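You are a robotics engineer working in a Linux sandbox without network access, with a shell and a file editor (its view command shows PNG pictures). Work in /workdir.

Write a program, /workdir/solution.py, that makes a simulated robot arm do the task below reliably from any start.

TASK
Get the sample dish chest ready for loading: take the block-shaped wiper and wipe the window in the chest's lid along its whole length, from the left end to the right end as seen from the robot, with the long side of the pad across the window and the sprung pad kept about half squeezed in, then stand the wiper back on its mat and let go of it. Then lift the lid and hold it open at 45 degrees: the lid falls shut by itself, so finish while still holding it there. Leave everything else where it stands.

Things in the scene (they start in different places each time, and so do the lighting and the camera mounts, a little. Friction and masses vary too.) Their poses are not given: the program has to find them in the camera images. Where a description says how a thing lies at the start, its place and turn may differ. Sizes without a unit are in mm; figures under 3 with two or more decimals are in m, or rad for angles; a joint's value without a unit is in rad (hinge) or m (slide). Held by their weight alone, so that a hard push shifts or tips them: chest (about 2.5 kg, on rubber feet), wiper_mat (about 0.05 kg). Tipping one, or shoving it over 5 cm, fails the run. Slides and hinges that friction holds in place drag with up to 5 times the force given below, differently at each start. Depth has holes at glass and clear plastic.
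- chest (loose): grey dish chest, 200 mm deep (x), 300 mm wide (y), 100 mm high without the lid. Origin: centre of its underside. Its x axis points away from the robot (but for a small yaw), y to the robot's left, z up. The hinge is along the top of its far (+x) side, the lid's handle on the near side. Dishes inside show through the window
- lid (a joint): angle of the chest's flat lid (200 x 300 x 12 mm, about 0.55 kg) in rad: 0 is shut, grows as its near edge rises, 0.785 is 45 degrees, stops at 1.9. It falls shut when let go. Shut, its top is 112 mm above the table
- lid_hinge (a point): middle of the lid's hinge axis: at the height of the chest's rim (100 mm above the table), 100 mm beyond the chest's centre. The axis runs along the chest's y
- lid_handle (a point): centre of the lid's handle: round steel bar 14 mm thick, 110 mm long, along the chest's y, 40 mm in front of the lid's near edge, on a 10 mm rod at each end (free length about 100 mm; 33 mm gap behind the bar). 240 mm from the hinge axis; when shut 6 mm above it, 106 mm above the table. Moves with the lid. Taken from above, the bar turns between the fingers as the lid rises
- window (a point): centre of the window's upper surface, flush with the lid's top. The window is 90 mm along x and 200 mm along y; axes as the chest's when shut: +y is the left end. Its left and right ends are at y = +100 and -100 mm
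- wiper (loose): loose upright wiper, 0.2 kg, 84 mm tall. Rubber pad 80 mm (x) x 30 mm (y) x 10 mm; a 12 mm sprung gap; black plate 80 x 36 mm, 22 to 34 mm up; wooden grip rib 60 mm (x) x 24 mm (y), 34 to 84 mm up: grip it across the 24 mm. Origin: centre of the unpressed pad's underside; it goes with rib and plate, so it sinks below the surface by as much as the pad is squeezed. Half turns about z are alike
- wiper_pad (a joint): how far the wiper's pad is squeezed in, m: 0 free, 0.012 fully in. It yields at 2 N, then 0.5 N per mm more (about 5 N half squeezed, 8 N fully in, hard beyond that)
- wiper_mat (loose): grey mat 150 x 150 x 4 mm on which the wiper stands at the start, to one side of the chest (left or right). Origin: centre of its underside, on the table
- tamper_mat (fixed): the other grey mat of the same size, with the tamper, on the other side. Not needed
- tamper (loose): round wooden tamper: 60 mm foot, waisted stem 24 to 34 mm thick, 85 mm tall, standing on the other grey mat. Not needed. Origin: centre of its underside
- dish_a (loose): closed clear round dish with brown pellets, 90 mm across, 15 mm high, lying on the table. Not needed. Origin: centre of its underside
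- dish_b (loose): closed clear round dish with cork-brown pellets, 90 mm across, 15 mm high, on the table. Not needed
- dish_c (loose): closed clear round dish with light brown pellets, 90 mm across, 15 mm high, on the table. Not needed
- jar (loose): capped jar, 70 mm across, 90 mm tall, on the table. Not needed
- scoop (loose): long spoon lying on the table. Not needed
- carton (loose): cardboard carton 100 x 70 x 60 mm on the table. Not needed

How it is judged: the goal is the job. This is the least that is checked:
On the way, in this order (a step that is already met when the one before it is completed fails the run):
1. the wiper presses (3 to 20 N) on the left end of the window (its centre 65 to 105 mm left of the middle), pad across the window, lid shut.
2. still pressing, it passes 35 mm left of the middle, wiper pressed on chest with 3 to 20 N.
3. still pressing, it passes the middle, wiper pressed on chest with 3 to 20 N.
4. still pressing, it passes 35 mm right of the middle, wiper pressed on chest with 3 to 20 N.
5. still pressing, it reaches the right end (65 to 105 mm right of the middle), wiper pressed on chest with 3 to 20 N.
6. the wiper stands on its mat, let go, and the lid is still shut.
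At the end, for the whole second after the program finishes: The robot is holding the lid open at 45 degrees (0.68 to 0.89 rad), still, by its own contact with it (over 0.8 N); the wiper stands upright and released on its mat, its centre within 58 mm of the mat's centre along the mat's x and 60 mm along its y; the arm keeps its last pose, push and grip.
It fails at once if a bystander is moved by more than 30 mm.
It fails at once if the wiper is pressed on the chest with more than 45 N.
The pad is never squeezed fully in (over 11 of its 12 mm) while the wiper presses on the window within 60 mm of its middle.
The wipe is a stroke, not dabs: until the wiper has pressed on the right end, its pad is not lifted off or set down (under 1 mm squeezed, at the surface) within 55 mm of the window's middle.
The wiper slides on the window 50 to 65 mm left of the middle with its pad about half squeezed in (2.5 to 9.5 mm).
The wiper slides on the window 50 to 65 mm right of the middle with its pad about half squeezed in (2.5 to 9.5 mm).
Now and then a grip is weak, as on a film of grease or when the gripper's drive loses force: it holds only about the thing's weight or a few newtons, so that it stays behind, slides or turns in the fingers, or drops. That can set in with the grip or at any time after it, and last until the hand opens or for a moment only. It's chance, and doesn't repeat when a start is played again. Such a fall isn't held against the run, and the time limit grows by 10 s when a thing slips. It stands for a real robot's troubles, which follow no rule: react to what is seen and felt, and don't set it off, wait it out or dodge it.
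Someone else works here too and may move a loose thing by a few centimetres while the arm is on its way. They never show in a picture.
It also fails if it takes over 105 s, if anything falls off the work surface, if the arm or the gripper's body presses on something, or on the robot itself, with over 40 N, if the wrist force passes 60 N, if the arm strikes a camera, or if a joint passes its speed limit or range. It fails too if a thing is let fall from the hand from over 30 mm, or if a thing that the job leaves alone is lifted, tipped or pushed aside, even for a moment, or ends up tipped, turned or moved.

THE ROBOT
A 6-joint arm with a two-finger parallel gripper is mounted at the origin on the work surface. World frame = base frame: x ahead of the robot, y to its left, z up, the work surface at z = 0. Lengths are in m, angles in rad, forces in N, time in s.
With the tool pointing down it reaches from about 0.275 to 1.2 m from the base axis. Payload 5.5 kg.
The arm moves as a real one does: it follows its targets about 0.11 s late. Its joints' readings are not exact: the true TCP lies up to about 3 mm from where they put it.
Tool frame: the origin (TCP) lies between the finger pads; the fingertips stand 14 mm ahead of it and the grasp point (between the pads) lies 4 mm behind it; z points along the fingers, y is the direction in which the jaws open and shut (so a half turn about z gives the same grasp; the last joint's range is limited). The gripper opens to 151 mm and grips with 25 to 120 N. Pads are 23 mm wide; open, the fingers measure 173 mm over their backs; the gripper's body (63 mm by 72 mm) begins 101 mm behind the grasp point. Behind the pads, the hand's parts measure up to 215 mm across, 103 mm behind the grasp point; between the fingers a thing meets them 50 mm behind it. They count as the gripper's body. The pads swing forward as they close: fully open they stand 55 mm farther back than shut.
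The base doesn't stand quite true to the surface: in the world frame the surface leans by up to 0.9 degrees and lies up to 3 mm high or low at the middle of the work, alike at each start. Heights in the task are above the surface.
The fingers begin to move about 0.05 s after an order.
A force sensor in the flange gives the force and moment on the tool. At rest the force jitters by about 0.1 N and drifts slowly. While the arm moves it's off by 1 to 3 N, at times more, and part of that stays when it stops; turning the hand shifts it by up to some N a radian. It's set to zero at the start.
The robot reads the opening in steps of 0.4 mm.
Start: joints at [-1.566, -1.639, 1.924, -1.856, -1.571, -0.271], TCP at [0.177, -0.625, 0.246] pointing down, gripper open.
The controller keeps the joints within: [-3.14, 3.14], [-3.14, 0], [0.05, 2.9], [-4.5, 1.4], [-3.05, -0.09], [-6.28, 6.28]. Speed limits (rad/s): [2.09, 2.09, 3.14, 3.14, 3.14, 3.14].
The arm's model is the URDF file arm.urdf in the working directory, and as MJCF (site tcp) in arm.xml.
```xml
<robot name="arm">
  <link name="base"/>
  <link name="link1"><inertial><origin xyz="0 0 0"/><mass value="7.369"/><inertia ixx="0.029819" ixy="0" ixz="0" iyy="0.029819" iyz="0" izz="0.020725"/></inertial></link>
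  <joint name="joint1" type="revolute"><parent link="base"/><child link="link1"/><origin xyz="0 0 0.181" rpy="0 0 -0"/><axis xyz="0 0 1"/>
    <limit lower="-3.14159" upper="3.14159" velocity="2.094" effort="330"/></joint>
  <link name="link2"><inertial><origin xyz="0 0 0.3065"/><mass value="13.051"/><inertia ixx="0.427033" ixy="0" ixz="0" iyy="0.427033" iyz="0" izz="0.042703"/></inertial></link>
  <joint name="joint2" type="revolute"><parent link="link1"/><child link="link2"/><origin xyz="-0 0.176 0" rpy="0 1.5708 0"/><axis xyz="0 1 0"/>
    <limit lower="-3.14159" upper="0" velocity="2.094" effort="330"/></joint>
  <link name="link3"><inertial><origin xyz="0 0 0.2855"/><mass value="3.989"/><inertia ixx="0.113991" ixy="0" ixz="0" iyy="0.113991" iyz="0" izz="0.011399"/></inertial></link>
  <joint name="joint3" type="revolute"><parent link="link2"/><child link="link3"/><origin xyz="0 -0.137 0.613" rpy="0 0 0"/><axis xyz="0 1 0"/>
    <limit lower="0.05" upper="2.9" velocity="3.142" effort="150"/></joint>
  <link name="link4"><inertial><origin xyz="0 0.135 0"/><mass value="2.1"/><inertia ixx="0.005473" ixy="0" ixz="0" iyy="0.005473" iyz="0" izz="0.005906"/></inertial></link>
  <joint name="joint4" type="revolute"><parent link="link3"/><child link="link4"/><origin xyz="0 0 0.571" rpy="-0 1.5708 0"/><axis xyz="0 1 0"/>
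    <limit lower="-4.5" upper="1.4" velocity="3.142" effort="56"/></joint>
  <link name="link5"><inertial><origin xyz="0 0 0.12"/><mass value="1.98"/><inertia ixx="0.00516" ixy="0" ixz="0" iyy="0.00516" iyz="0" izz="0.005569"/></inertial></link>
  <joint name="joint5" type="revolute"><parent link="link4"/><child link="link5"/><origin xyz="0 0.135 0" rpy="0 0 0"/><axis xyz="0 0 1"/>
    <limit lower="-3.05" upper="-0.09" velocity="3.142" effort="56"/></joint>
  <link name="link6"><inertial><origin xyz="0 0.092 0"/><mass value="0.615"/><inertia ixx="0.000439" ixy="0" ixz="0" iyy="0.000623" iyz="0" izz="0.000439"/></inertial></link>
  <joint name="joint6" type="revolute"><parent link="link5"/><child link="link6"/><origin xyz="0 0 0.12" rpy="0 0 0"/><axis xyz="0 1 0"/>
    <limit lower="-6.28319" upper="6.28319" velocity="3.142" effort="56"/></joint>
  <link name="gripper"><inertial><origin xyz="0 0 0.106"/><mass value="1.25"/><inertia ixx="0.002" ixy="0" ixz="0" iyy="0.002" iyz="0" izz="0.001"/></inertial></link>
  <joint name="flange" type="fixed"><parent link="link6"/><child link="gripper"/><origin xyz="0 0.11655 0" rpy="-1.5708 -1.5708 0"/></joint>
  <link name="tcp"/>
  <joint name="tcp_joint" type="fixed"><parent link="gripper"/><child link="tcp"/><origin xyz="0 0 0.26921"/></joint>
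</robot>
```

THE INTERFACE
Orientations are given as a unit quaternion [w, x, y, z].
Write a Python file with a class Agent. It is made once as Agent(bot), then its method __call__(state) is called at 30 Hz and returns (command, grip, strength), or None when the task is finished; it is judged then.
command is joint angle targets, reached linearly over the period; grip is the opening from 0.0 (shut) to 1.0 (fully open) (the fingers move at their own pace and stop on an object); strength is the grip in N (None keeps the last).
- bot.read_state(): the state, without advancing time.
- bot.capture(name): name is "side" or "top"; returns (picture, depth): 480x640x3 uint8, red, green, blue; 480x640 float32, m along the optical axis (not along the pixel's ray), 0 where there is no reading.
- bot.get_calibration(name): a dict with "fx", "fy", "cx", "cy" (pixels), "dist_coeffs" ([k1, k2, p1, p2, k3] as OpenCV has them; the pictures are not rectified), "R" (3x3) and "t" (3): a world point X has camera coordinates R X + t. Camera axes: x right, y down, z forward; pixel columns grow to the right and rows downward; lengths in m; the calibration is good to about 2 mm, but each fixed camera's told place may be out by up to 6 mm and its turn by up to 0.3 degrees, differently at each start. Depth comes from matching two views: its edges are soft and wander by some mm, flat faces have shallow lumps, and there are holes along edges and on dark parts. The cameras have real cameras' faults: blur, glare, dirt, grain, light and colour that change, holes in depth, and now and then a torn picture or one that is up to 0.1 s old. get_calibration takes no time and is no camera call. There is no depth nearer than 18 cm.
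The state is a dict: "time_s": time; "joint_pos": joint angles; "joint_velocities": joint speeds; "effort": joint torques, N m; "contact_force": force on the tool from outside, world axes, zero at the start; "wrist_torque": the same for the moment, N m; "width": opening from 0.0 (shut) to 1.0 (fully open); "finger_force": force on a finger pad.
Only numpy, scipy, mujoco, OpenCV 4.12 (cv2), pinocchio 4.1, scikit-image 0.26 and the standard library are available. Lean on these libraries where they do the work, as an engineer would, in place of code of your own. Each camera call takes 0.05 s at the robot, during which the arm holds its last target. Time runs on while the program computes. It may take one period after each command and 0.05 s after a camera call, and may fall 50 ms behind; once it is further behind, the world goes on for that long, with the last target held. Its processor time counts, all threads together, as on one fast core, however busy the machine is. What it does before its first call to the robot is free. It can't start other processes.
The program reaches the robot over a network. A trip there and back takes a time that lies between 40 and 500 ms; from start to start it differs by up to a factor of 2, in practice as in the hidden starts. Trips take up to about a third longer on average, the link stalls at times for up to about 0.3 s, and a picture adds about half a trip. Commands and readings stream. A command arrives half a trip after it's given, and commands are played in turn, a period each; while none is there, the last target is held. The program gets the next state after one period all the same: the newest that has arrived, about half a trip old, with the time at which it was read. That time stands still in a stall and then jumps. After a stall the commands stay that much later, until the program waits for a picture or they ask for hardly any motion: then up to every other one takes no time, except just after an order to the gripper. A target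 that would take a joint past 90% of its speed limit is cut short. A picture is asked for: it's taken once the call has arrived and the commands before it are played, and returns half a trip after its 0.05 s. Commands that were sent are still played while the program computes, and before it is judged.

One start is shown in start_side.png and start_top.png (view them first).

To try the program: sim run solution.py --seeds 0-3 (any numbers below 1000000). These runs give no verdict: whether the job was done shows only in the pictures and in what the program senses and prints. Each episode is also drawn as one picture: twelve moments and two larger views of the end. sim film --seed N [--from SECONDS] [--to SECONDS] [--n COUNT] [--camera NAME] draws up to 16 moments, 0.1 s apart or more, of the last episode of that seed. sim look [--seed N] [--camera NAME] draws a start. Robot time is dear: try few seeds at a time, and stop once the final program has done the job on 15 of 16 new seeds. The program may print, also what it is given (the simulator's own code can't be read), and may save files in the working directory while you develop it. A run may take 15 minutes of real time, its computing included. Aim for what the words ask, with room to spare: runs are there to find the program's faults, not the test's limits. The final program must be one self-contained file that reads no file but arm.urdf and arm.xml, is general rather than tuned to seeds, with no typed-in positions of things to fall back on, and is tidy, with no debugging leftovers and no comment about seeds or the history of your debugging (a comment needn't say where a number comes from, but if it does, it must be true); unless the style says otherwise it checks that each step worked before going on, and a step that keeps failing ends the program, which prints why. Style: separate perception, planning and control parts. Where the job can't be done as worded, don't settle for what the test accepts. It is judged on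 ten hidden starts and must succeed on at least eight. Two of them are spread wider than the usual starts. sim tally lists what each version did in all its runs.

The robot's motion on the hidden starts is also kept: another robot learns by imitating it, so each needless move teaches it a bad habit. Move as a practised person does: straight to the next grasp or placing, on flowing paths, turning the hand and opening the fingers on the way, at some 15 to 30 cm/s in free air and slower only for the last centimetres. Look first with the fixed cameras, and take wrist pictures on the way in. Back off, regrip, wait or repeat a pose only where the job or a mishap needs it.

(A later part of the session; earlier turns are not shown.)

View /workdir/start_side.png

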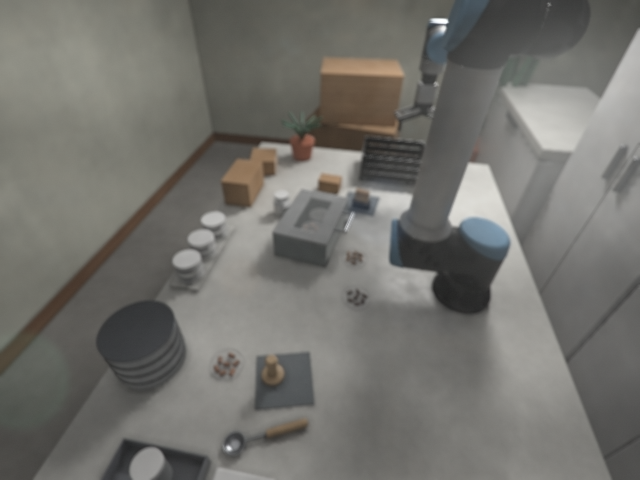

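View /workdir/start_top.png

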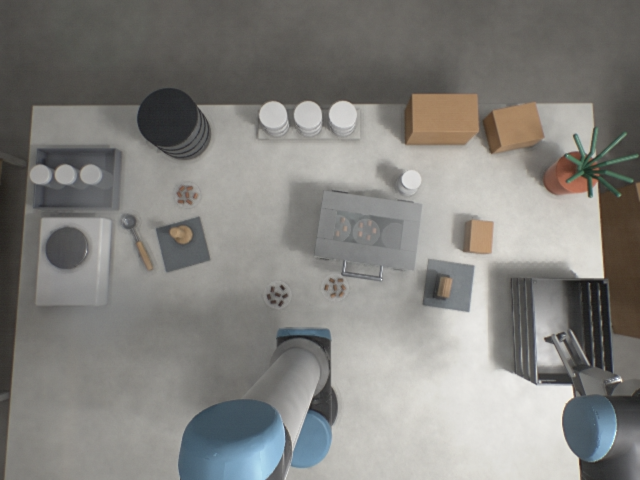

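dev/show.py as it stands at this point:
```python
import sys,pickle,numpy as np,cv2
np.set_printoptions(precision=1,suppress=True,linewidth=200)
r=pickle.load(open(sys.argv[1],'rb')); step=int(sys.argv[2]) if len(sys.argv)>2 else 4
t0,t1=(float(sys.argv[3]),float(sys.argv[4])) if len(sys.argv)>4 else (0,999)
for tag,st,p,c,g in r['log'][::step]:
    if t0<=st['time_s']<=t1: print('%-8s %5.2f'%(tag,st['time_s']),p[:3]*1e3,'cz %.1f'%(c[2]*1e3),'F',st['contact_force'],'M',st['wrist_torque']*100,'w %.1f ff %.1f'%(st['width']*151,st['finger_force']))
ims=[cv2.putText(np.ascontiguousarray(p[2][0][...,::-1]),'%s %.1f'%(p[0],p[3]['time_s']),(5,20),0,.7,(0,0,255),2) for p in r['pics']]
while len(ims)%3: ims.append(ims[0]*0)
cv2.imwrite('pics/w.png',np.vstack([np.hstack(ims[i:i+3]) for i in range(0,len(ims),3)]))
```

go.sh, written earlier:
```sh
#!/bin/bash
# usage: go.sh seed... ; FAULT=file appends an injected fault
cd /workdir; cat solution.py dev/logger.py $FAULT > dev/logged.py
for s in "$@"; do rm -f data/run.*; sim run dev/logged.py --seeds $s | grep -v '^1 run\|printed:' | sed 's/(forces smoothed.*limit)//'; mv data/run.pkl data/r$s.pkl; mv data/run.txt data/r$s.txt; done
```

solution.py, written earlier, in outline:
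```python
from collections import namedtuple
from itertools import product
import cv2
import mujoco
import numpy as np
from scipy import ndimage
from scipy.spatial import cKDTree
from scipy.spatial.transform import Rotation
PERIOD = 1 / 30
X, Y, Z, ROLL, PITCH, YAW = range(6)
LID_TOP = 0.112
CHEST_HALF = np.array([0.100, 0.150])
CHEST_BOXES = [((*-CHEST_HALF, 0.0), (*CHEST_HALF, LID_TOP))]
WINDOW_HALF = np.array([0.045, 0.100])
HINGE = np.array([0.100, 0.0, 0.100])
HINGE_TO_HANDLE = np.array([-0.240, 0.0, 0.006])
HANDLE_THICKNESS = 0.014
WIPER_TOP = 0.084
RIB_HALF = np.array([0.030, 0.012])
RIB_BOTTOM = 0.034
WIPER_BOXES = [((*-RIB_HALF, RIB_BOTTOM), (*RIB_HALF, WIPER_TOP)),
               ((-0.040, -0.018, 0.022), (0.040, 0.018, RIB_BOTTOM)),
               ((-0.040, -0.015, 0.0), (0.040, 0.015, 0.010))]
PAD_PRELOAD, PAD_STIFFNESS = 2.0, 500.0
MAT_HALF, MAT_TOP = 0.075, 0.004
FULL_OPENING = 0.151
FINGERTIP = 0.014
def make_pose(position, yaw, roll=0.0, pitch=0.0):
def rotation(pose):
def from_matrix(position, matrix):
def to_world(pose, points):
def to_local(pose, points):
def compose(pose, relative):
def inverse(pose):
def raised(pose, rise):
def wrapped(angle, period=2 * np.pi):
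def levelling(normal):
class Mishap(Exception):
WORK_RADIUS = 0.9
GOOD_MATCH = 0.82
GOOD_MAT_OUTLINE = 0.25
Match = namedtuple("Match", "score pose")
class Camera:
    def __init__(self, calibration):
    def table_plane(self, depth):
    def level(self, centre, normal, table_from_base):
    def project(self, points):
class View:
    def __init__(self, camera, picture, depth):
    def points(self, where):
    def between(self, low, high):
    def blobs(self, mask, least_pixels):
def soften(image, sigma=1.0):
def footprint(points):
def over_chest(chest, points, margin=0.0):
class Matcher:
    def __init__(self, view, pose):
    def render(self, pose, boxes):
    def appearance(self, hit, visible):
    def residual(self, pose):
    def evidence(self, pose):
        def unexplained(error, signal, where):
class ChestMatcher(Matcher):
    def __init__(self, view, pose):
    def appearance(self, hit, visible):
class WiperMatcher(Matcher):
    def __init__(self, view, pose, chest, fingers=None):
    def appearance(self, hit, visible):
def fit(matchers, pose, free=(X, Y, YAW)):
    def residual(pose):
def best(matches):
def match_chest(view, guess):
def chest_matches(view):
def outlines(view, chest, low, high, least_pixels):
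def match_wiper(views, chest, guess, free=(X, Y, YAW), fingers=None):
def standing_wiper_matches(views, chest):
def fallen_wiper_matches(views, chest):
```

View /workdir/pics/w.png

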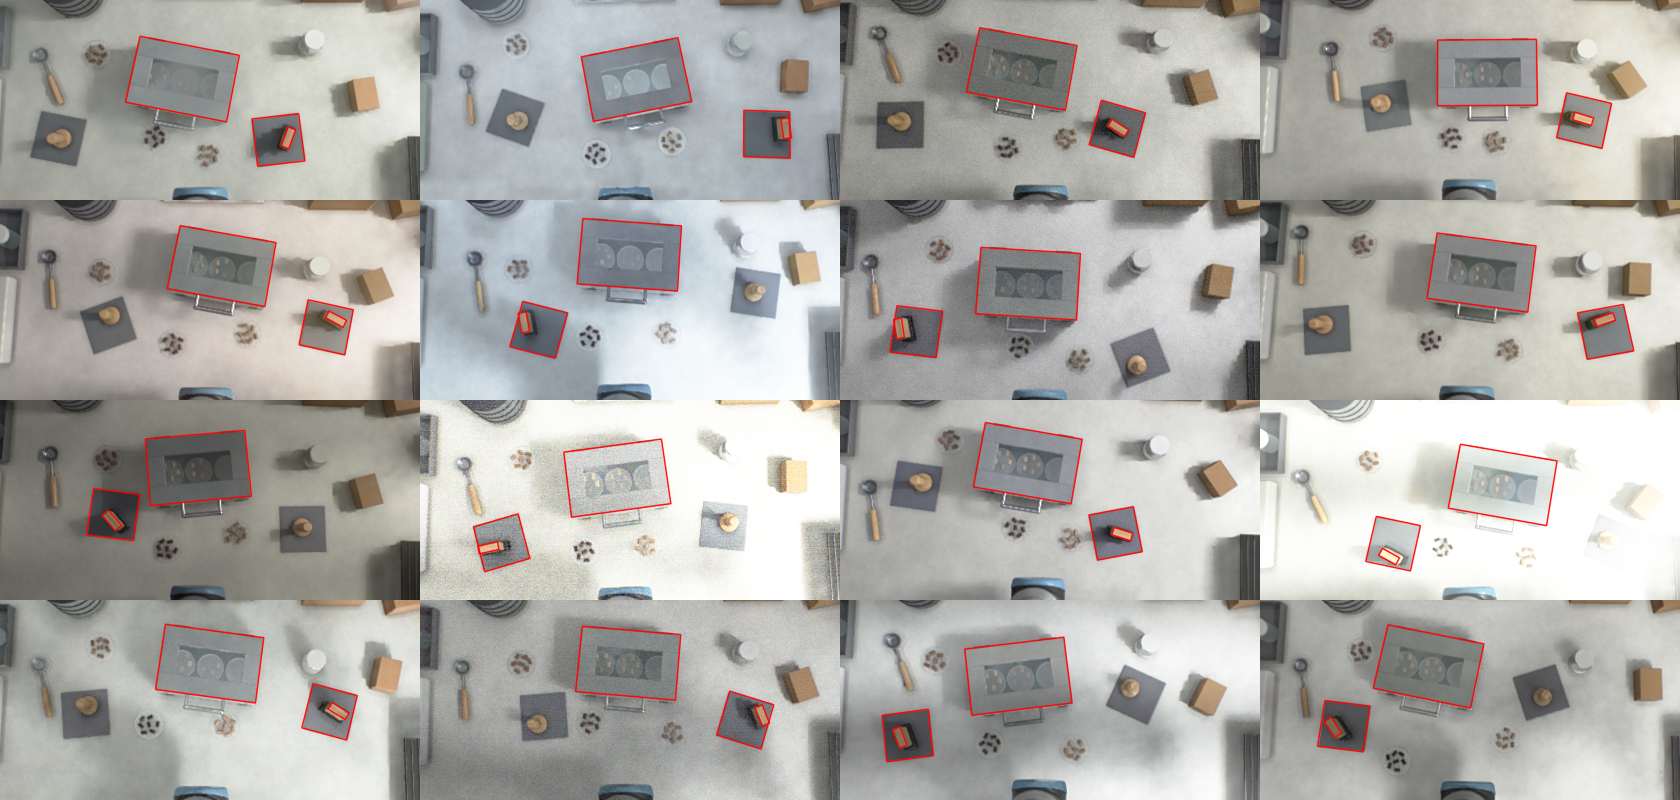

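```bash
cd /workdir; for s in 1 5 11; do dev/go.sh $s; cat data/r$s.txt; done
```

```text
seed 1: ran (31.02 s, 0.62 s of it while the program computed)
  peaks : {'wrist_N': 15.91, 'joint_speed': 0.34}
    At 21.2 s the hand bumped into something.
    Done: the window is wiped, the wiper is back and the lid is held open.
seed 1 drawn, picture: /workdir/pics/film_18_1.png
0.3  top
0.8  side
  best ['0.99'] [570.1 -27.7   0.    0.    0.   10.3]
  best ['0.99'] [573.8 -31.6   0.    0.    0.   10.2]
  best ['0.96', '0.65', '0.38'] [ 415.5 -482.6    4.     0.     0.   180.1]
  match_mat ('0.66', ([ 400.5, -449.6,    4. ,    0. ,    0. ,   -3. ])) (0.06s)
3.2 take_wiper/move side
  sighting_error [0. 0. 0.] (0.00s)
  best ['1.00'] [572.3 -29.2   0.    0.    0.   10.1]
  best ['0.97'] [ 415.8 -480.8    4.     0.     0.   183.7]
8.3 wipe/carry_over/hold side
  sighting_error [ 0.9  0.2 -0. ] (0.00s)
  best ['0.99'] [571.4 -29.4   0.    0.    0.   10.1]
  best ['0.94'] [554.2  64.9 155.   -0.    0.6  10.1]
  held_wiper [ -1.3   8.9 -55.   -0.    0.6   0. ] (0.02s)
  find_contact ((170.2), (-1.92)) (0.00s)
15.0 return_wiper/carry_over/hold side
  sighting_error [-0.5 -0.   0. ] (0.00s)
  best ['1.00'] [573.2 -38.3   0.    0.    0.   10.2]
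  best ['0.95'] [ 398.7 -463.8   40.8   -0.     3.9  -34.9]
  held_wiper [  1.   -5.7 -61.2   0.    3.9   0. ] (0.02s)
  match_mat ('0.60', ([ 404.8, -450.9,    4. ,    0. ,    0. ,   -3. ])) (0.06s)
  find_contact ((63.4), (-2.23)) (0.00s)
19.8 open_lid side
  sighting_error [ 3.1  0.3 -0. ] (0.00s)
  best ['0.99'] [573.5 -34.    0.    0.    0.   10.2]
  best ['0.97'] [ 409.2 -452.3    4.     0.     0.   -35.6]
23.4 recover/move top
23.8 recover/move side
  sighting_error [ 0.9  0.1 -0. ] (0.00s)
  best ['0.99'] [573.1 -34.1   0.    0.    0.   10.1]
  best ['0.97', '0.64', '0.59'] [ 405.5 -452.9    4.     0.     0.   143.6]
25.5 open_lid side
  sighting_error [-0.4 -0.   0. ] (0.00s)
  best ['0.99'] [573.5 -33.7   0.    0.    0.   10. ]
  best ['0.96'] [ 409.4 -449.7    4.     0.     0.   147.9]
seed 5: ran (28.31 s, 0.28 s of it while the program computed)
  peaks : {'wrist_N': 13.41, 'joint_speed': 0.37}
    Done: the window is wiped, the wiper is back and the lid is held open.
seed 5 drawn, picture: /workdir/pics/film_19_5.png
0.4  top
0.9  side
  best ['0.99'] [639.1 -16.5   0.    0.    0.   -4.6]
  best ['0.99'] [638.6 -17.    0.    0.    0.   -5. ]
  best ['0.97', '0.53', '0.51'] [440.9 305.6   4.    0.    0.   11. ]
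  match_mat ('0.71', ([419.9, 281.6,   4. ,   0. ,   0. , -15. ])) (0.06s)
5.8 take_wiper/move side
  sighting_error [ 2.   0.4 -0. ] (0.00s)
  best ['0.99'] [636.8 -17.6   0.    0.    0.   -5.2]
  best ['0.97'] [437.6 303.8   4.    0.    0.    9.7]
10.2 wipe/carry_over/hold side
  sighting_error [-0.1 -0.   0. ] (0.00s)
  best ['0.98'] [636.7 -17.4   0.    0.    0.   -5.2]
  best ['0.98'] [640.3  68.4 149.1  -0.    1.4  -5.2]
  held_wiper [ -4.4  -1.  -60.9  -0.    1.4  -0. ] (0.01s)
  find_contact ((171.6), (-1.98)) (0.00s)
17.3 return_wiper/carry_over/hold side
  sighting_error [-0.4 -0.1  0. ] (0.00s)
  best ['0.99'] [637.5 -16.2  -0.    0.    0.   -5.1]
  best ['0.96'] [418.9 281.7  41.6  -0.   -0.5 -50.2]
  held_wiper [  1.    0.4 -60.4  -0.   -0.5   0. ] (0.01s)
  match_mat ('0.63', ([418.2, 282.1,   4. ,   0. ,   0. , -15. ])) (0.05s)
  find_contact ((63.2), (-1.91)) (0.00s)
21.8 open_lid side
  sighting_error [ 1.2  0.2 -0. ] (0.00s)
  best ['0.99'] [636.1 -16.9  -0.    0.    0.   -5.6]
  best ['0.97'] [416.5 286.4   4.    0.    0.  -52.7]
seed 11: ran (27.36 s, 0.25 s of it while the program computed)
  peaks : {'wrist_N': 15.89, 'joint_speed': 0.43}
    Done: the window is wiped, the wiper is back and the lid is held open.
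seed 11 drawn, picture: /workdir/pics/film_20_11.png
0.2  top
0.5  side
  best ['0.97'] [554.7 -97.1   0.    0.    0.  -10.6]
  best ['0.98'] [ 563.9 -100.1    0.     0.     0.   -10.2]
  best ['0.97', '0.65', '0.60'] [343.2 248.9   4.    0.    0.   61.8]
  match_mat ('0.67', ([382.2, 260.9,   4. ,   0. ,   0. , -12. ])) (0.05s)
5.2 take_wiper/move side
  sighting_error [ 1.5 -0.   0. ] (0.00s)
  best ['0.98'] [557.8 -98.9   0.    0.    0.  -10.3]
  best ['0.97'] [344.2 250.8   4.    0.    0.   63. ]
9.3 wipe/carry_over/hold side
  sighting_error [ 0.  0. -0.] (0.00s)
  best ['0.97'] [557.2 -98.2   0.    0.    0.  -10.5]
  best ['0.94'] [572.7 -10.6 150.6   0.   -1.1 169.7]
  held_wiper [  1.2  -2.6 -59.4   0.   -1.1  -0. ] (0.02s)
  find_contact ((171.1), (-1.02)) (0.00s)
16.2 return_wiper/carry_over/hold side
  sighting_error [-1.7 -0.1  0. ] (0.00s)
  best ['0.99'] [ 559.  -101.7    0.     0.     0.   -10.2]
  best ['0.95'] [ 383.3  255.9   37.6    0.     4.5 -145.5]
  held_wiper [ -1.2   3.9 -64.4   0.    4.5   0. ] (0.01s)
  match_mat ('0.63', ([379.7, 261.7,   4. ,   0. ,   0. , -12. ])) (0.05s)
  find_contact (None, (-1.45)) (0.00s)
  find_contact ((65.5), (-1.56)) (0.00s)
21.1 open_lid side
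  sighting_error [ 0.1  0.  -0. ] (0.00s)
  best ['0.98'] [556.5 -98.4   0.    0.    0.  -10.5]
  best ['0.98'] [ 383.2  266.6    4.     0.     0.  -143.8]
```

```bash
cd /workdir; python dev/show.py data/r11.pkl 3 16 19 | cut -c14-; python dev/show.py data/r5.pkl 3 10 15;  python dev/show.py data/r1.pkl 3 19 22 ; python dev/show.py data/r1.pkl 6 26 32
```

View /workdir/pics/w.png

```text
set_down/press 16.35 [380.  258.3 101.8] cz 101.6 F [-1.3  1.7 -1.3] M [-1.   1.1 -2.2] w 22.8 ff 41.3
set_down/press 16.46 [380.  258.3 101.9] cz 97.2 F [-1.5  1.4 -1.7] M [-0.1  1.  -2.6] w 22.8 ff 41.3
set_down/press 16.54 [380.  258.4 101.8] cz 87.7 F [-1.7  1.3 -1.5] M [-0.5  0.9 -2.7] w 22.8 ff 41.3
set_down/press 16.62 [380.  258.4 101.6] cz 78.2 F [-1.6  1.2 -1.2] M [-5.   4.3 -2.4] w 22.8 ff 41.3
set_down/press 16.75 [380.5 259.3  97.4] cz 73.0 F [-2.6  1.  -0.5] M [-6.7  6.  -2.1] w 22.8 ff 41.3
set_down/press 16.87 [381.5 261.2  87.4] cz 70.8 F [-0.8  2.4 -0.7] M [  9.6 -13.5  -2. ] w 22.8 ff 41.3
set_down/press 16.96 [382.2 262.7  79.2] cz 68.8 F [-0.7  2.2 -2.3] M [ 18.9 -27.1  -1.6] w 22.8 ff 41.3
set_down/press 17.07 [382.5 263.6  73.3] cz 66.8 F [-1.6  1.5 -2.1] M [ 21.  -28.5  -1.7] w 22.8 ff 41.3
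set_down/press 17.15 [382.6 263.7  71.1] cz 65.5 F [-1.2  1.1 -1.5] M [ 19.4 -26.3  -2.3] w 22.8 ff 41.3
set_down/press 17.26 [382.6 263.8  68.9] cz 65.3 F [-2.   1.6 -1.6] M [ 17.  -25.6  -2.6] w 22.8 ff 41.3
set_down/press 17.36 [382.6 263.8  67. ] cz 65.3 F [-1.6  1.7 -1.7] M [ 16.2 -25.2  -2.2] w 22.8 ff 41.3
set_down/press 17.47 [382.6 263.8  65.6] cz 65.1 F [-1.9  1.2 -1. ] M [  9.7 -14.2  -2.2] w 22.8 ff 41.3
set_down/press 17.56 [382.7 263.8  65.3] cz 63.6 F [-1.4  1.2 -0. ] M [ 4.4 -4.8 -1.5] w 22.8 ff 41.5
set_down/press 17.66 [382.7 263.8  65.2] cz 61.8 F [-1.6  1.3  0.4] M [ 1.9  1.2 -2. ] w 22.8 ff 41.5
set_down/press 17.73 [382.8 263.8  65.1] cz 61.3 F [-1.3  1.1  0.6] M [-0.6  1.2 -1.4] w 22.8 ff 41.5
set_down/press 17.86 [382.8 263.8  63.5] cz 61.3 F [-1.9  1.   0.8] M [ 1.8 -2.2 -2.5] w 22.8 ff 41.0
set_down/press 17.96 [382.8 263.8  62. ] cz 61.3 F [-1.5  1.8  1.4] M [ 5.4 -8.7 -2.4] w 22.8 ff 41.1
set_down/release 18.04 [382.8 263.8  61.4] cz 61.3 F [-1.4  1.3  1.6] M [ 4.6 -2.7 -2.5] w 22.8 ff 41.1
set_down/release 18.14 [382.8 263.8  61.3] cz 61.3 F [-1.7  1.5  2.1] M [ 2.1  5.6 -3.1] w 22.8 ff 41.1
set_down/release 18.26 [382.8 263.8  61.3] cz 61.3 F [-0.9  1.4  0.1] M [ 13.4 -20.   -1.4] w 29.0 ff 0.0
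set_down/release 18.32 [382.8 263.8  61.3] cz 61.3 F [-0.9  1.4  0.1] M [ 13.  -18.9  -2.2] w 39.9 ff 0.0
5 [382.8 263.8  61.3] cz 62.1 F [-1.4  1.3  0.2] M [ 11.9 -18.   -1. ] w 59.8 ff 0.0
4 [382.8 263.8  61.3] cz 67.9 F [-1.   1.4  0.9] M [ 12.6 -20.   -2.2] w 62.0 ff 0.0
4 [382.8 263.8  61.3] cz 83.1 F [-1.   1.4  0.9] M [ 12.6 -20.   -2.2] w 62.0 ff 0.0
5 [382.8 263.8  61.8] cz 106.5 F [-1.2  1.9  0.9] M [ 12.7 -19.   -1.9] w 62.0 ff 0.0
7 [382.7 263.8  62.7] cz 132.1 F [-0.8  1.9 -0.2] M [ 12.9 -21.6  -2.1] w 62.0 ff 0.0
6 [382.4 263.7  67.7] cz 152.2 F [-2.3  1.9 -1.2] M [ 13.4 -21.4  -2.1] w 62.0 ff 0.0
wipe/press/move 10.24 [644.6  69.1 209.7] cz 209.9 F [-1.8 -2.5 -2.5] M [-17.6  10.   11.1] w 22.8 ff 40.3
wipe/press/move 10.34 [644.6  69.1 209.8] cz 207.3 F [-1.4 -2.7 -2.3] M [-17.8  10.2  10.1] w 22.8 ff 40.3
wipe/press/move 10.47 [644.6  69.1 209.8] cz 198.9 F [-1.6 -2.6 -2.4] M [-17.7   9.6   9.7] w 22.8 ff 40.3
wipe/press/move 10.57 [644.6  69.1 209.8] cz 188.1 F [-1.6 -2.5 -2.1] M [-17.3  10.4  10.4] w 22.8 ff 40.3
wipe/press/move 10.68 [644.6  69.1 209.5] cz 178.9 F [-1.7 -2.7 -1.8] M [-17.   11.5  10.3] w 22.8 ff 40.3
wipe/press/move 10.78 [644.8  69.2 205.8] cz 174.3 F [-1.  -2.7 -0.6] M [-16.3  14.3  11.2] w 22.8 ff 40.3
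wipe/press/move 10.85 [644.8  69.4 200.7] cz 172.2 F [-1.5 -2.9 -2. ] M [-14.7  11.9  11.9] w 22.8 ff 40.3
wipe/press/move 10.97 [644.6  69.8 189.3] cz 170.2 F [-1.5 -2.2 -1.5] M [-16.3  11.5  11.4] w 22.8 ff 40.3
wipe/press/move 11.07 [644.3  70.1 180.3] cz 168.2 F [-1.1 -2.1 -2.6] M [-15.8  11.1  10.3] w 22.8 ff 40.3
wipe/press/move 11.18 [644.2  70.3 174.9] cz 166.3 F [-1.7 -2.5 -2.9] M [-16.7  11.9  11.1] w 22.8 ff 40.3
wipe/press/move 11.28 [644.3  70.3 172.3] cz 165.2 F [-1.1 -2.6 -2.3] M [-16.7  12.1  11.3] w 22.8 ff 40.3
wipe/press/move 11.38 [644.4  70.3 170.5] cz 165.0 F [-3.1 -2.4  0.8] M [-17.9  76.1  12. ] w 22.8 ff 40.8
wipe/press/settle 11.43 [644.5  70.3 169.8] cz 165.0 F [-3.7 -2.6  1.7] M [-17.5  85.7  11.5] w 22.8 ff 40.8
wipe/press/settle 11.58 [644.5  70.2 166.9] cz 165.0 F [-3.7 -2.7  2.5] M [-27.9 110.4  11.2] w 22.8 ff 41.1
wipe/press/settle 11.67 [644.5  70.2 165.8] cz 165.0 F [-4.1 -2.9  3.5] M [-31.2 118.6  12. ] w 22.8 ff 41.2
wipe     11.77 [644.5  70.2 165.2] cz 165.1 F [-5.1 -2.9  3.6] M [-33.4 130.6  13.4] w 22.8 ff 41.2
wipe     11.87 [644.5  70.2 165.1] cz 165.3 F [-5.2 -3.3  4. ] M [-33.1 138.1  13.4] w 22.8 ff 41.2
wipe     11.97 [644.5  70.2 165.1] cz 165.5 F [-5.  -3.1  3.9] M [-32.9 140.5  14.1] w 22.8 ff 41.2
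wipe     12.07 [644.5  70.2 165.1] cz 165.6 F [-5.1 -2.9  3.6] M [-25.6 138.3  12.7] w 22.8 ff 41.3
wipe     12.18 [644.5  69.9 165.2] cz 165.6 F [-3.8 -0.9  3.7] M [76.6 92.3 14.7] w 22.8 ff 41.5
wipe     12.27 [644.5  68.5 165.4] cz 165.6 F [-1.5  1.4  3.8] M [138.4  11.   14.1] w 22.8 ff 41.5
wipe     12.38 [644.1  62.7 165.8] cz 165.6 F [-0.7  0.8  3.2] M [134.1  -5.   10.3] w 22.8 ff 41.5
wipe     12.45 [643.6  56.4 165.9] cz 165.6 F [-1.2  0.3  2.3] M [122.9  -3.9  10.1] w 22.8 ff 41.5
wipe     12.57 [642.6  45.1 165.9] cz 165.6 F [-1.4  0.2  2.7] M [119.    0.8  13.5] w 22.8 ff 41.5
wipe     12.67 [641.7  35.2 165.9] cz 165.6 F [-1.4 -0.9  2.4] M [116.1  -2.5  11. ] w 22.8 ff 41.5
wipe     12.76 [640.8  26.1 165.9] cz 165.6 F [-1.   0.7  3.1] M [119.9   2.9  13.2] w 22.8 ff 41.5
wipe     12.82 [640.2  19.4 165.9] cz 165.6 F [-1.3  0.4  2.6] M [119.1   0.6  13.2] w 22.8 ff 41.5
wipe     12.91 [639.5  11.1 165.9] cz 165.6 F [-1.2  0.3  1.9] M [117.9  -1.7  12.1] w 22.8 ff 41.5
wipe     13.08 [637.9  -6.3 165.9] cz 165.6 F [-1.1  0.7  3. ] M [120.7  -0.9  11.6] w 22.8 ff 41.5
wipe     13.18 [637.1 -15.4 165.9] cz 165.6 F [-1.8  0.4  2.1] M [120.6  -0.8  11.2] w 22.8 ff 41.5
wipe     13.26 [636.3 -23.7 165.9] cz 165.6 F [-2.3  0.8  1.9] M [119.    0.2  13.4] w 22.8 ff 41.5
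wipe     13.35 [635.5 -32.9 165.8] cz 165.6 F [-1.9  1.   2.8] M [119.2   0.9  13.3] w 22.8 ff 41.5
wipe     13.47 [634.4 -45.3 165.8] cz 165.6 F [-1.3  0.5  4. ] M [120.9  -1.8  11.9] w 22.8 ff 41.5
wipe     13.57 [633.4 -55.3 165.8] cz 165.6 F [-2.2  0.4  3.3] M [122.5  -0.2  11.7] w 22.8 ff 41.5
wipe     13.68 [632.5 -65.2 165.8] cz 165.6 F [-1.9 -0.1  2.7] M [120.2   1.1  12.8] w 22.8 ff 41.5
wipe     13.78 [631.6 -75.2 165.8] cz 165.6 F [-1.2  0.5  3.3] M [122.9  -4.4  10.1] w 22.8 ff 41.5
return_wiper/carry_over/move 13.88 [630.7 -85.1 165.8] cz 165.7 F [-1.9 -0.6  3.1] M [117.6  -0.2  13.2] w 22.8 ff 41.5
return_wiper/carry_over/move 13.97 [630.  -93.4 165.8] cz 167.5 F [-1.3 -0.2  3.9] M [110.7   2.   12.7] w 22.8 ff 41.5
return_wiper/carry_over/move 14.05 [629.5 -98.9 165.8] cz 175.9 F [-1.2 -0.9  2.4] M [102.7   0.3  12.7] w 22.8 ff 41.5
return_wiper/carry_over/move 14.18 [ 629.2 -102.4  165.8] cz 190.5 F [-1.8  0.4  3. ] M [116.6  -1.4  10.3] w 22.8 ff 41.5
return_wiper/carry_over/move 14.27 [ 629.1 -102.8  165.9] cz 203.6 F [-1.1  0.2  2.8] M [120.  -10.3  10.7] w 22.8 ff 41.5
return_wiper/carry_over/move 14.38 [ 629.  -102.8  167.5] cz 209.2 F [-0.3 -0.7  0.5] M [ 78.8 -42.1  11.1] w 22.8 ff 41.2
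return_wiper/carry_over/move 14.47 [ 628.6 -102.6  173.4] cz 210.0 F [-0.8 -3.7 -3.9] M [-25.7  -4.9  11.7] w 22.8 ff 40.4
return_wiper/carry_over/move 14.56 [ 627.3 -100.6  184.5] cz 210.0 F [-0.9 -4.3 -2. ] M [-40.5   1.4  11.7] w 22.8 ff 40.4
return_wiper/carry_over/move 14.66 [623.4 -93.  198.2] cz 210.0 F [-0.8 -4.4 -0.6] M [-51.4  -5.6  11.2] w 22.8 ff 40.4
return_wiper/carry_over/move 14.75 [616.  -79.1 206.4] cz 210.0 F [-0.5 -3.5 -0.6] M [-45.4  -4.6  10.4] w 22.8 ff 40.4
return_wiper/carry_over/move 14.88 [602.  -53.6 209.6] cz 210.0 F [-1.2 -3.6 -2.3] M [-30.5   7.2  11.7] w 22.8 ff 40.4
return_wiper/carry_over/move 14.96 [591.6 -34.7 209.8] cz 210.0 F [-0.8 -2.3 -2. ] M [-19.6  10.8  10.2] w 22.8 ff 40.3
open_lid 19.08 [ 432.7 -131.1  166. ] cz 148.0 F [ 0.8 -0.5 -0.4] M [1.4 0.9 0.7] w 35.9 ff 0.0
open_lid 19.17 [ 434.6 -109.1  165.8] cz 143.8 F [-0.8 -1.2  0.8] M [8.3 1.1 0.3] w 35.9 ff 0.0
open_lid 19.29 [437.1 -80.7 162.6] cz 143.0 F [ 0.6  1.5 -0.4] M [26.  -1.1 -0. ] w 35.9 ff 0.0
open_lid/move 19.82 [438.7 -58.5 143. ] cz 142.6 F [-0.8 -0.1  0.2] M [-0.5  1.3 -1.2] w 35.9 ff 0.0
open_lid/move 19.93 [438.7 -58.6 143. ] cz 138.9 F [-0.6 -0.2 -0.4] M [-1.   2.  -0.9] w 35.9 ff 0.0
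open_lid/move 20.03 [438.7 -58.6 143. ] cz 132.2 F [-0.7 -0.3  0.3] M [-0.3  1.8 -1.2] w 35.9 ff 0.0
open_lid/move 20.12 [438.7 -58.6 143. ] cz 126.4 F [-0.7  0.   0.3] M [ 0.2  1.  -0.8] w 35.9 ff 0.0
open_lid/move 20.18 [438.6 -58.6 142.7] cz 120.9 F [-0.5 -0.4  0.6] M [-0.5 -1.6 -1.2] w 35.9 ff 0.0
open_lid/move 20.33 [437.1 -58.8 137.4] cz 115.4 F [-0.3  0.1  0.1] M [ 1.3  2.3 -1. ] w 35.9 ff 0.0
open_lid/move 20.38 [436.6 -58.8 134.8] cz 109.9 F [-0.1 -0.3  0.4] M [ 0.2  4.5 -0.5] w 35.9 ff 0.0
open_lid/move 20.52 [435.7 -58.8 125.9] cz 105.2 F [0.1 0.3 0.7] M [-0.8  2.7 -0.2] w 35.9 ff 0.0
open_lid/move 20.63 [435.7 -58.8 119.9] cz 103.2 F [-0.4 -0.8  0.3] M [-0.9  1.4 -0.2] w 35.9 ff 0.0
open_lid/grip/hold 20.73 [435.7 -58.8 114.9] cz 103.0 F [-0.5 -0.5  0.5] M [-0.4  2.2 -0.2] w 35.9 ff 0.0
open_lid/grip/hold 20.82 [435.7 -58.8 110. ] cz 103.0 F [-0.3 -0.4 -0.3] M [0.5 2.6 0.3] w 35.9 ff 0.0
open_lid/grip/hold 20.93 [435.6 -58.7 105.4] cz 103.0 F [-0.3 -0.3 -0.2] M [ 0.2  1.1 -1.4] w 35.9 ff 0.0
open_lid/grip/hold 21.03 [435.6 -58.7 103.4] cz 103.0 F [-0.3  0.1 -0.2] M [-0.3  1.5 -0.5] w 33.3 ff 0.0
open_lid/grip/hold 21.09 [435.6 -58.7 103.1] cz 103.0 F [-0.  -0.3  0. ] M [-1.1  0.1  0.1] w 24.3 ff 0.0
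recover/brake 21.23 [435.4 -58.9 103.2] cz 103.0 F [-10.    1.4  12.5] M [ 50.3 404.2  -0. ] w 12.0 ff 24.7
recover/brake 21.32 [435.4 -58.9 103.2] cz 103.0 F [-9.8  1.1 12.2] M [ 48.6 399.5  -0.3] w 12.0 ff 24.6
recover/release/hold 21.42 [435.4 -58.9 103.2] cz 103.0 F [-9.7  1.1 12.4] M [ 48.7 398.9   0.2] w 12.0 ff 24.6
recover/release/hold 21.52 [435.4 -58.9 103.2] cz 103.0 F [-9.4  1.1 12.1] M [ 48.6 384.7   0.4] w 12.0 ff 24.6
recover/release/hold 21.63 [435.3 -58.9 103.2] cz 103.0 F [-7.4  1.1 11.1] M [ 55.8 315.7   0.4] w 12.0 ff 24.5
recover/release/hold 21.69 [435.3 -58.9 103.2] cz 103.0 F [-7.6  1.7 10.8] M [ 56.3 310.    0.2] w 12.0 ff 24.5
recover/release/hold 21.80 [435.4 -58.8 103. ] cz 103.0 F [0.4 0.  0.6] M [ 1.8  1.4 -0.4] w 18.5 ff 0.0
recover/move 21.93 [435.5 -58.8 103. ] cz 103.8 F [0.2 0.  0.2] M [-0.4  0.6  0.8] w 31.9 ff 0.0
open_lid/move 26.02 [435.6 -58.6 140.6] cz 117.0 F [-0.  -0.2  0.8] M [-0.6  2.   0.4] w 35.9 ff 0.0
open_lid/move 26.25 [435.6 -58.  127.5] cz 106.4 F [ 0.6 -0.4 -0.3] M [0.9 0.5 0.3] w 35.9 ff 0.0
open_lid/move 26.45 [435.7 -58.  116.5] cz 103.0 F [-0.8 -0.1 -0. ] M [ 0.1  2.2 -1.5] w 35.9 ff 0.0
open_lid/grip/hold 26.65 [435.6 -58.  106.2] cz 103.0 F [-0.4 -0.4  0.6] M [-1.5  2.2  0.3] w 35.9 ff 0.0
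open_lid/grip/hold 26.80 [435.5 -58.  103.2] cz 103.0 F [-0.6 -0.6  0.4] M [-1.   1.5 -0.2] w 35.5 ff 0.0
open_lid/move 27.05 [435.4 -58.1 103.1] cz 103.0 F [-10.1   1.5  11.9] M [ 54.5 377.4   2.7] w 12.0 ff 24.9
open_lid/move 27.22 [435.4 -58.1 103.1] cz 108.1 F [-9.8  1.1 11.3] M [ 52.  374.6   2.7] w 12.0 ff 24.8
open_lid/move 27.43 [435.4 -58.1 103.2] cz 128.9 F [-9.9  1.1 11. ] M [ 49.4 369.5   1.9] w 12.0 ff 24.8
open_lid/move 27.64 [435.3 -58.  105.8] cz 154.4 F [-2.1 -3.2 -4.5] M [-126.   102.3    2.9] w 12.0 ff 24.9
open_lid/move 27.83 [436.4 -57.7 121.6] cz 179.2 F [-6.1 -3.9 -3.3] M [-154.   267.2    5.8] w 12.0 ff 24.9
open_lid/move 28.02 [440.1 -57.  145.4] cz 203.0 F [-8.2 -1.6 -2.6] M [-86.  342.2   3.9] w 12.0 ff 24.9
open_lid/move 28.25 [447.7 -55.6 173.5] cz 225.7 F [-8.8 -1.7 -0.9] M [-49.1 358.7   2.3] w 12.0 ff 24.9
open_lid/move 28.45 [457.3 -54.  197.6] cz 246.8 F [-8.7 -1.2 -0.1] M [-35.7 376.    2.8] w 12.0 ff 24.8
open_lid/move 28.64 [468.8 -52.  219.7] cz 264.4 F [-10.5  -2.4   1.4] M [-37.1 408.9   2.3] w 12.0 ff 24.8
open_lid/move 28.84 [483.2 -49.5 241.3] cz 270.8 F [-10.3  -0.6   3.4] M [-33.2 426.4   1.8] w 11.6 ff 24.8
open_lid/settle/hold 29.05 [499.3 -46.8 261. ] cz 270.9 F [-9.3 -0.1  4.6] M [-17.1 432.6   3.4] w 11.6 ff 24.7
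open_lid/settle/hold 29.23 [507.1 -45.4 269.5] cz 270.9 F [-12.3   0.2   6.8] M [-11.6 466.7   3.1] w 11.6 ff 24.7
         29.45 [508.4 -45.2 270.8] cz 270.9 F [-11.7  -1.2   6.4] M [-46.8 460.3   2.4] w 11.6 ff 24.7
```

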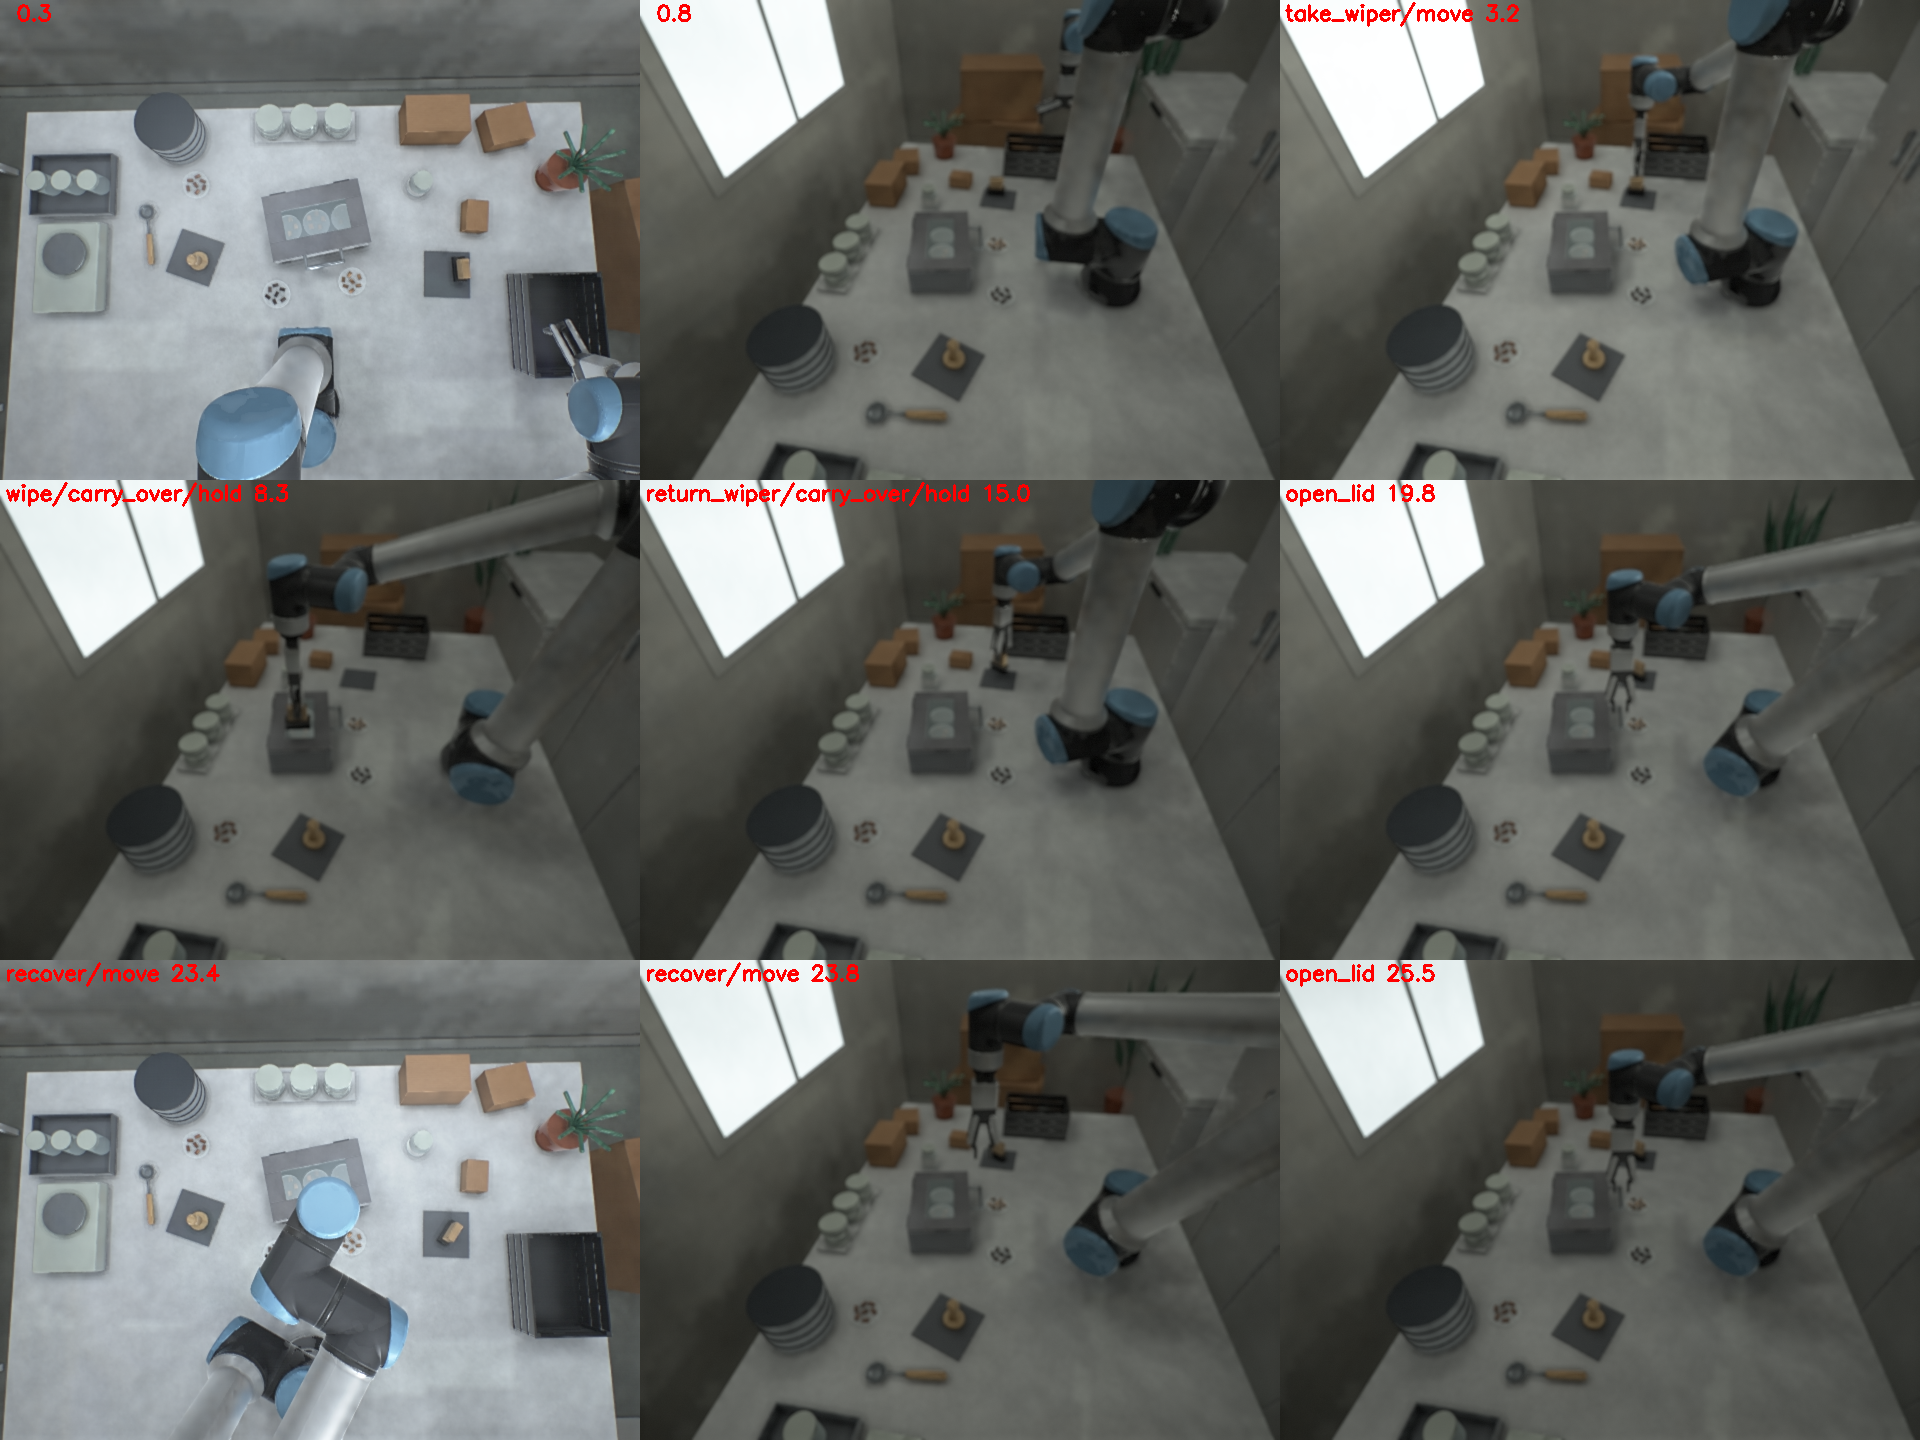

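```bash
cd /workdir; cat > dev/t5.py <<'E'
import sys,pickle,time; sys.path.insert(0,'.')
from solution import *
from scipy.optimize import least_squares
np.set_printoptions(precision=1,suppress=True,linewidth=200)
f=lambda p:np.r_[p[:3]*1e3,np.degrees(p[4])]
class B:
    def __init__(s,r): s.r=r
    def get_calibration(s,n): return s.r['cal'][n]
    def capture(s,n): return s.r['pics'][n=='side'][2]
rows=[]
for s in sys.argv[1:]:
    r=pickle.load(open(f'data/r{s}.pkl','rb')); sc=Scene(B(r)); row=[]
    print(s,'end F',r['log'][-1][1]['contact_force'])
    for tag,n,im,st,h in r['pics'][2:]:
        if n!='side': continue
        v=View(sc.cameras[n],*im); e=sighting_error(v,h)
        P=v.points(v.between(h[2]+.285,h[2]+.32))[:,:2]-h[:2]; P=P[np.hypot(*P.T)<.065]
        c=least_squares(lambda c:np.hypot(*(P-c[:2]).T)-c[2],[0,0,.045],loss='cauchy',f_scale=.002).x
        print('  ',tag[:10],e[:2]*1e3,c*1e3,len(P))
        if 'carry' in tag:
            o=v.camera.origin.copy(); v.camera.origin-= [e[0],c[1],0]
            fingers=h,[((-0.015,.012,-0.016),(0.015,.037,0.1)),((-0.015,-.037,-0.016),(0.015,-.012,0.1))]
            g=raised(h,-.058)
            for free in((X,Y,Z,PITCH),(X,Z,PITCH),(Z,)):
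                m=match_wiper([v],sc.chest,g,free,fingers); print('          %.2f'%m.score,f(compose(inverse(h),m.pose)),end='')
            print()
            m=WiperMatcher(v,g,sc.chest,fingers); H,hit=m.render(g,m.boxes); ex,ob=m.appearance(hit,H>m.backdrop); M=soften(np.maximum(H,m.backdrop))
            row.append(cv2.resize(v.picture[m.patch][...,::-1],(200,240),interpolation=0))
            for a,k in(((m.height-h[2]+.04)/.08,m.valid),((M-m.height)/.03,m.valid&m.unhidden),(ex-ob,m.unhidden)):
                I=cv2.applyColorMap(np.clip(128+128*a,0,255).astype('u1'),cv2.COLORMAP_TURBO); I[~k]=0; row.append(cv2.resize(I,(200,240),interpolation=0))
            v.camera.origin[:]=o
    rows.append(np.hstack(row[:8]))
cv2.imwrite('pics/w.png',np.vstack(rows))
E
python dev/t5.py 1 5 11
```

View /workdir/pics/w.png

```text
1 end F [-11.7  -1.2   6.4]
   take_wiper [0. 0.] [-1.3  9.4 38.9] 176
   wipe/carry [0.9 0.2] [-0.1  3.2 44.5] 446
          0.94 [ -3.    3.8 -58.    2.3]          0.94 [ -2.8   0.5 -60.9   2.5]          0.93 [  0.    0.  -60.7   0. ]
   return_wip [-0.7 -0. ] [-4.2  6.9 39.6] 164
          0.95 [  1.6  -3.8 -60.1   1.9]          0.96 [ -2.   -1.4 -58.1   2.4]          0.96 [  0.    0.  -57.5   0. ]
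   open_lid [-0.7 -0.1] [-1.6  6.1 41.4] 315
   recover/mo [0.1 0. ] [-0.9  7.  40.7] 443
   open_lid [-0.4 -0. ] [-0.9  5.6 41. ] 303
5 end F [-9.6  2.5  6.6]
   take_wiper [2.  0.4] [-0.   1.5 42.6] 454
   wipe/carry [1.8 0.7] [-0.9  4.9 40.1] 404
          0.98 [ -2.6  -7.3 -62.7   1.2]          0.98 [ -6.6  -0.6 -57.1   2.3]          0.94 [  0.    0.  -56.5   0. ]
   return_wip [1.3 0.2] [-0.5  0.2 43.7] 447
          0.96 [  1.5   0.1 -60.3  -0.4]          0.96 [  0.9   1.1 -57.6  -1.2]          0.96 [ -0.   -0.  -59.6   0. ]
   open_lid [2.7 0.5] [ 1.2  7.4 38.5] 345
11 end F [-14.3   1.    8.3]
   take_wiper [ 1.5 -0. ] [ 1.3  1.4 43.4] 427
   wipe/carry [1.5 0.4] [ 2.3  2.1 43. ] 385
          0.94 [  0.6   0.4 -60.3  -1.2]          0.94 [  0.1   0.  -59.8  -0.8]          0.95 [  0.   -0.  -59.7   0. ]
   return_wip [0.5 0. ] [ 2.3  2.8 43.1] 423
          0.95 [ -0.9   3.8 -64.    4.4]          0.94 [ -2.6   1.8 -60.8   5.2]          0.94 [  0.    0.  -57.9   0. ]
   open_lid [2.5 0.2] [ 0.5  4.4 39.8] 303
```

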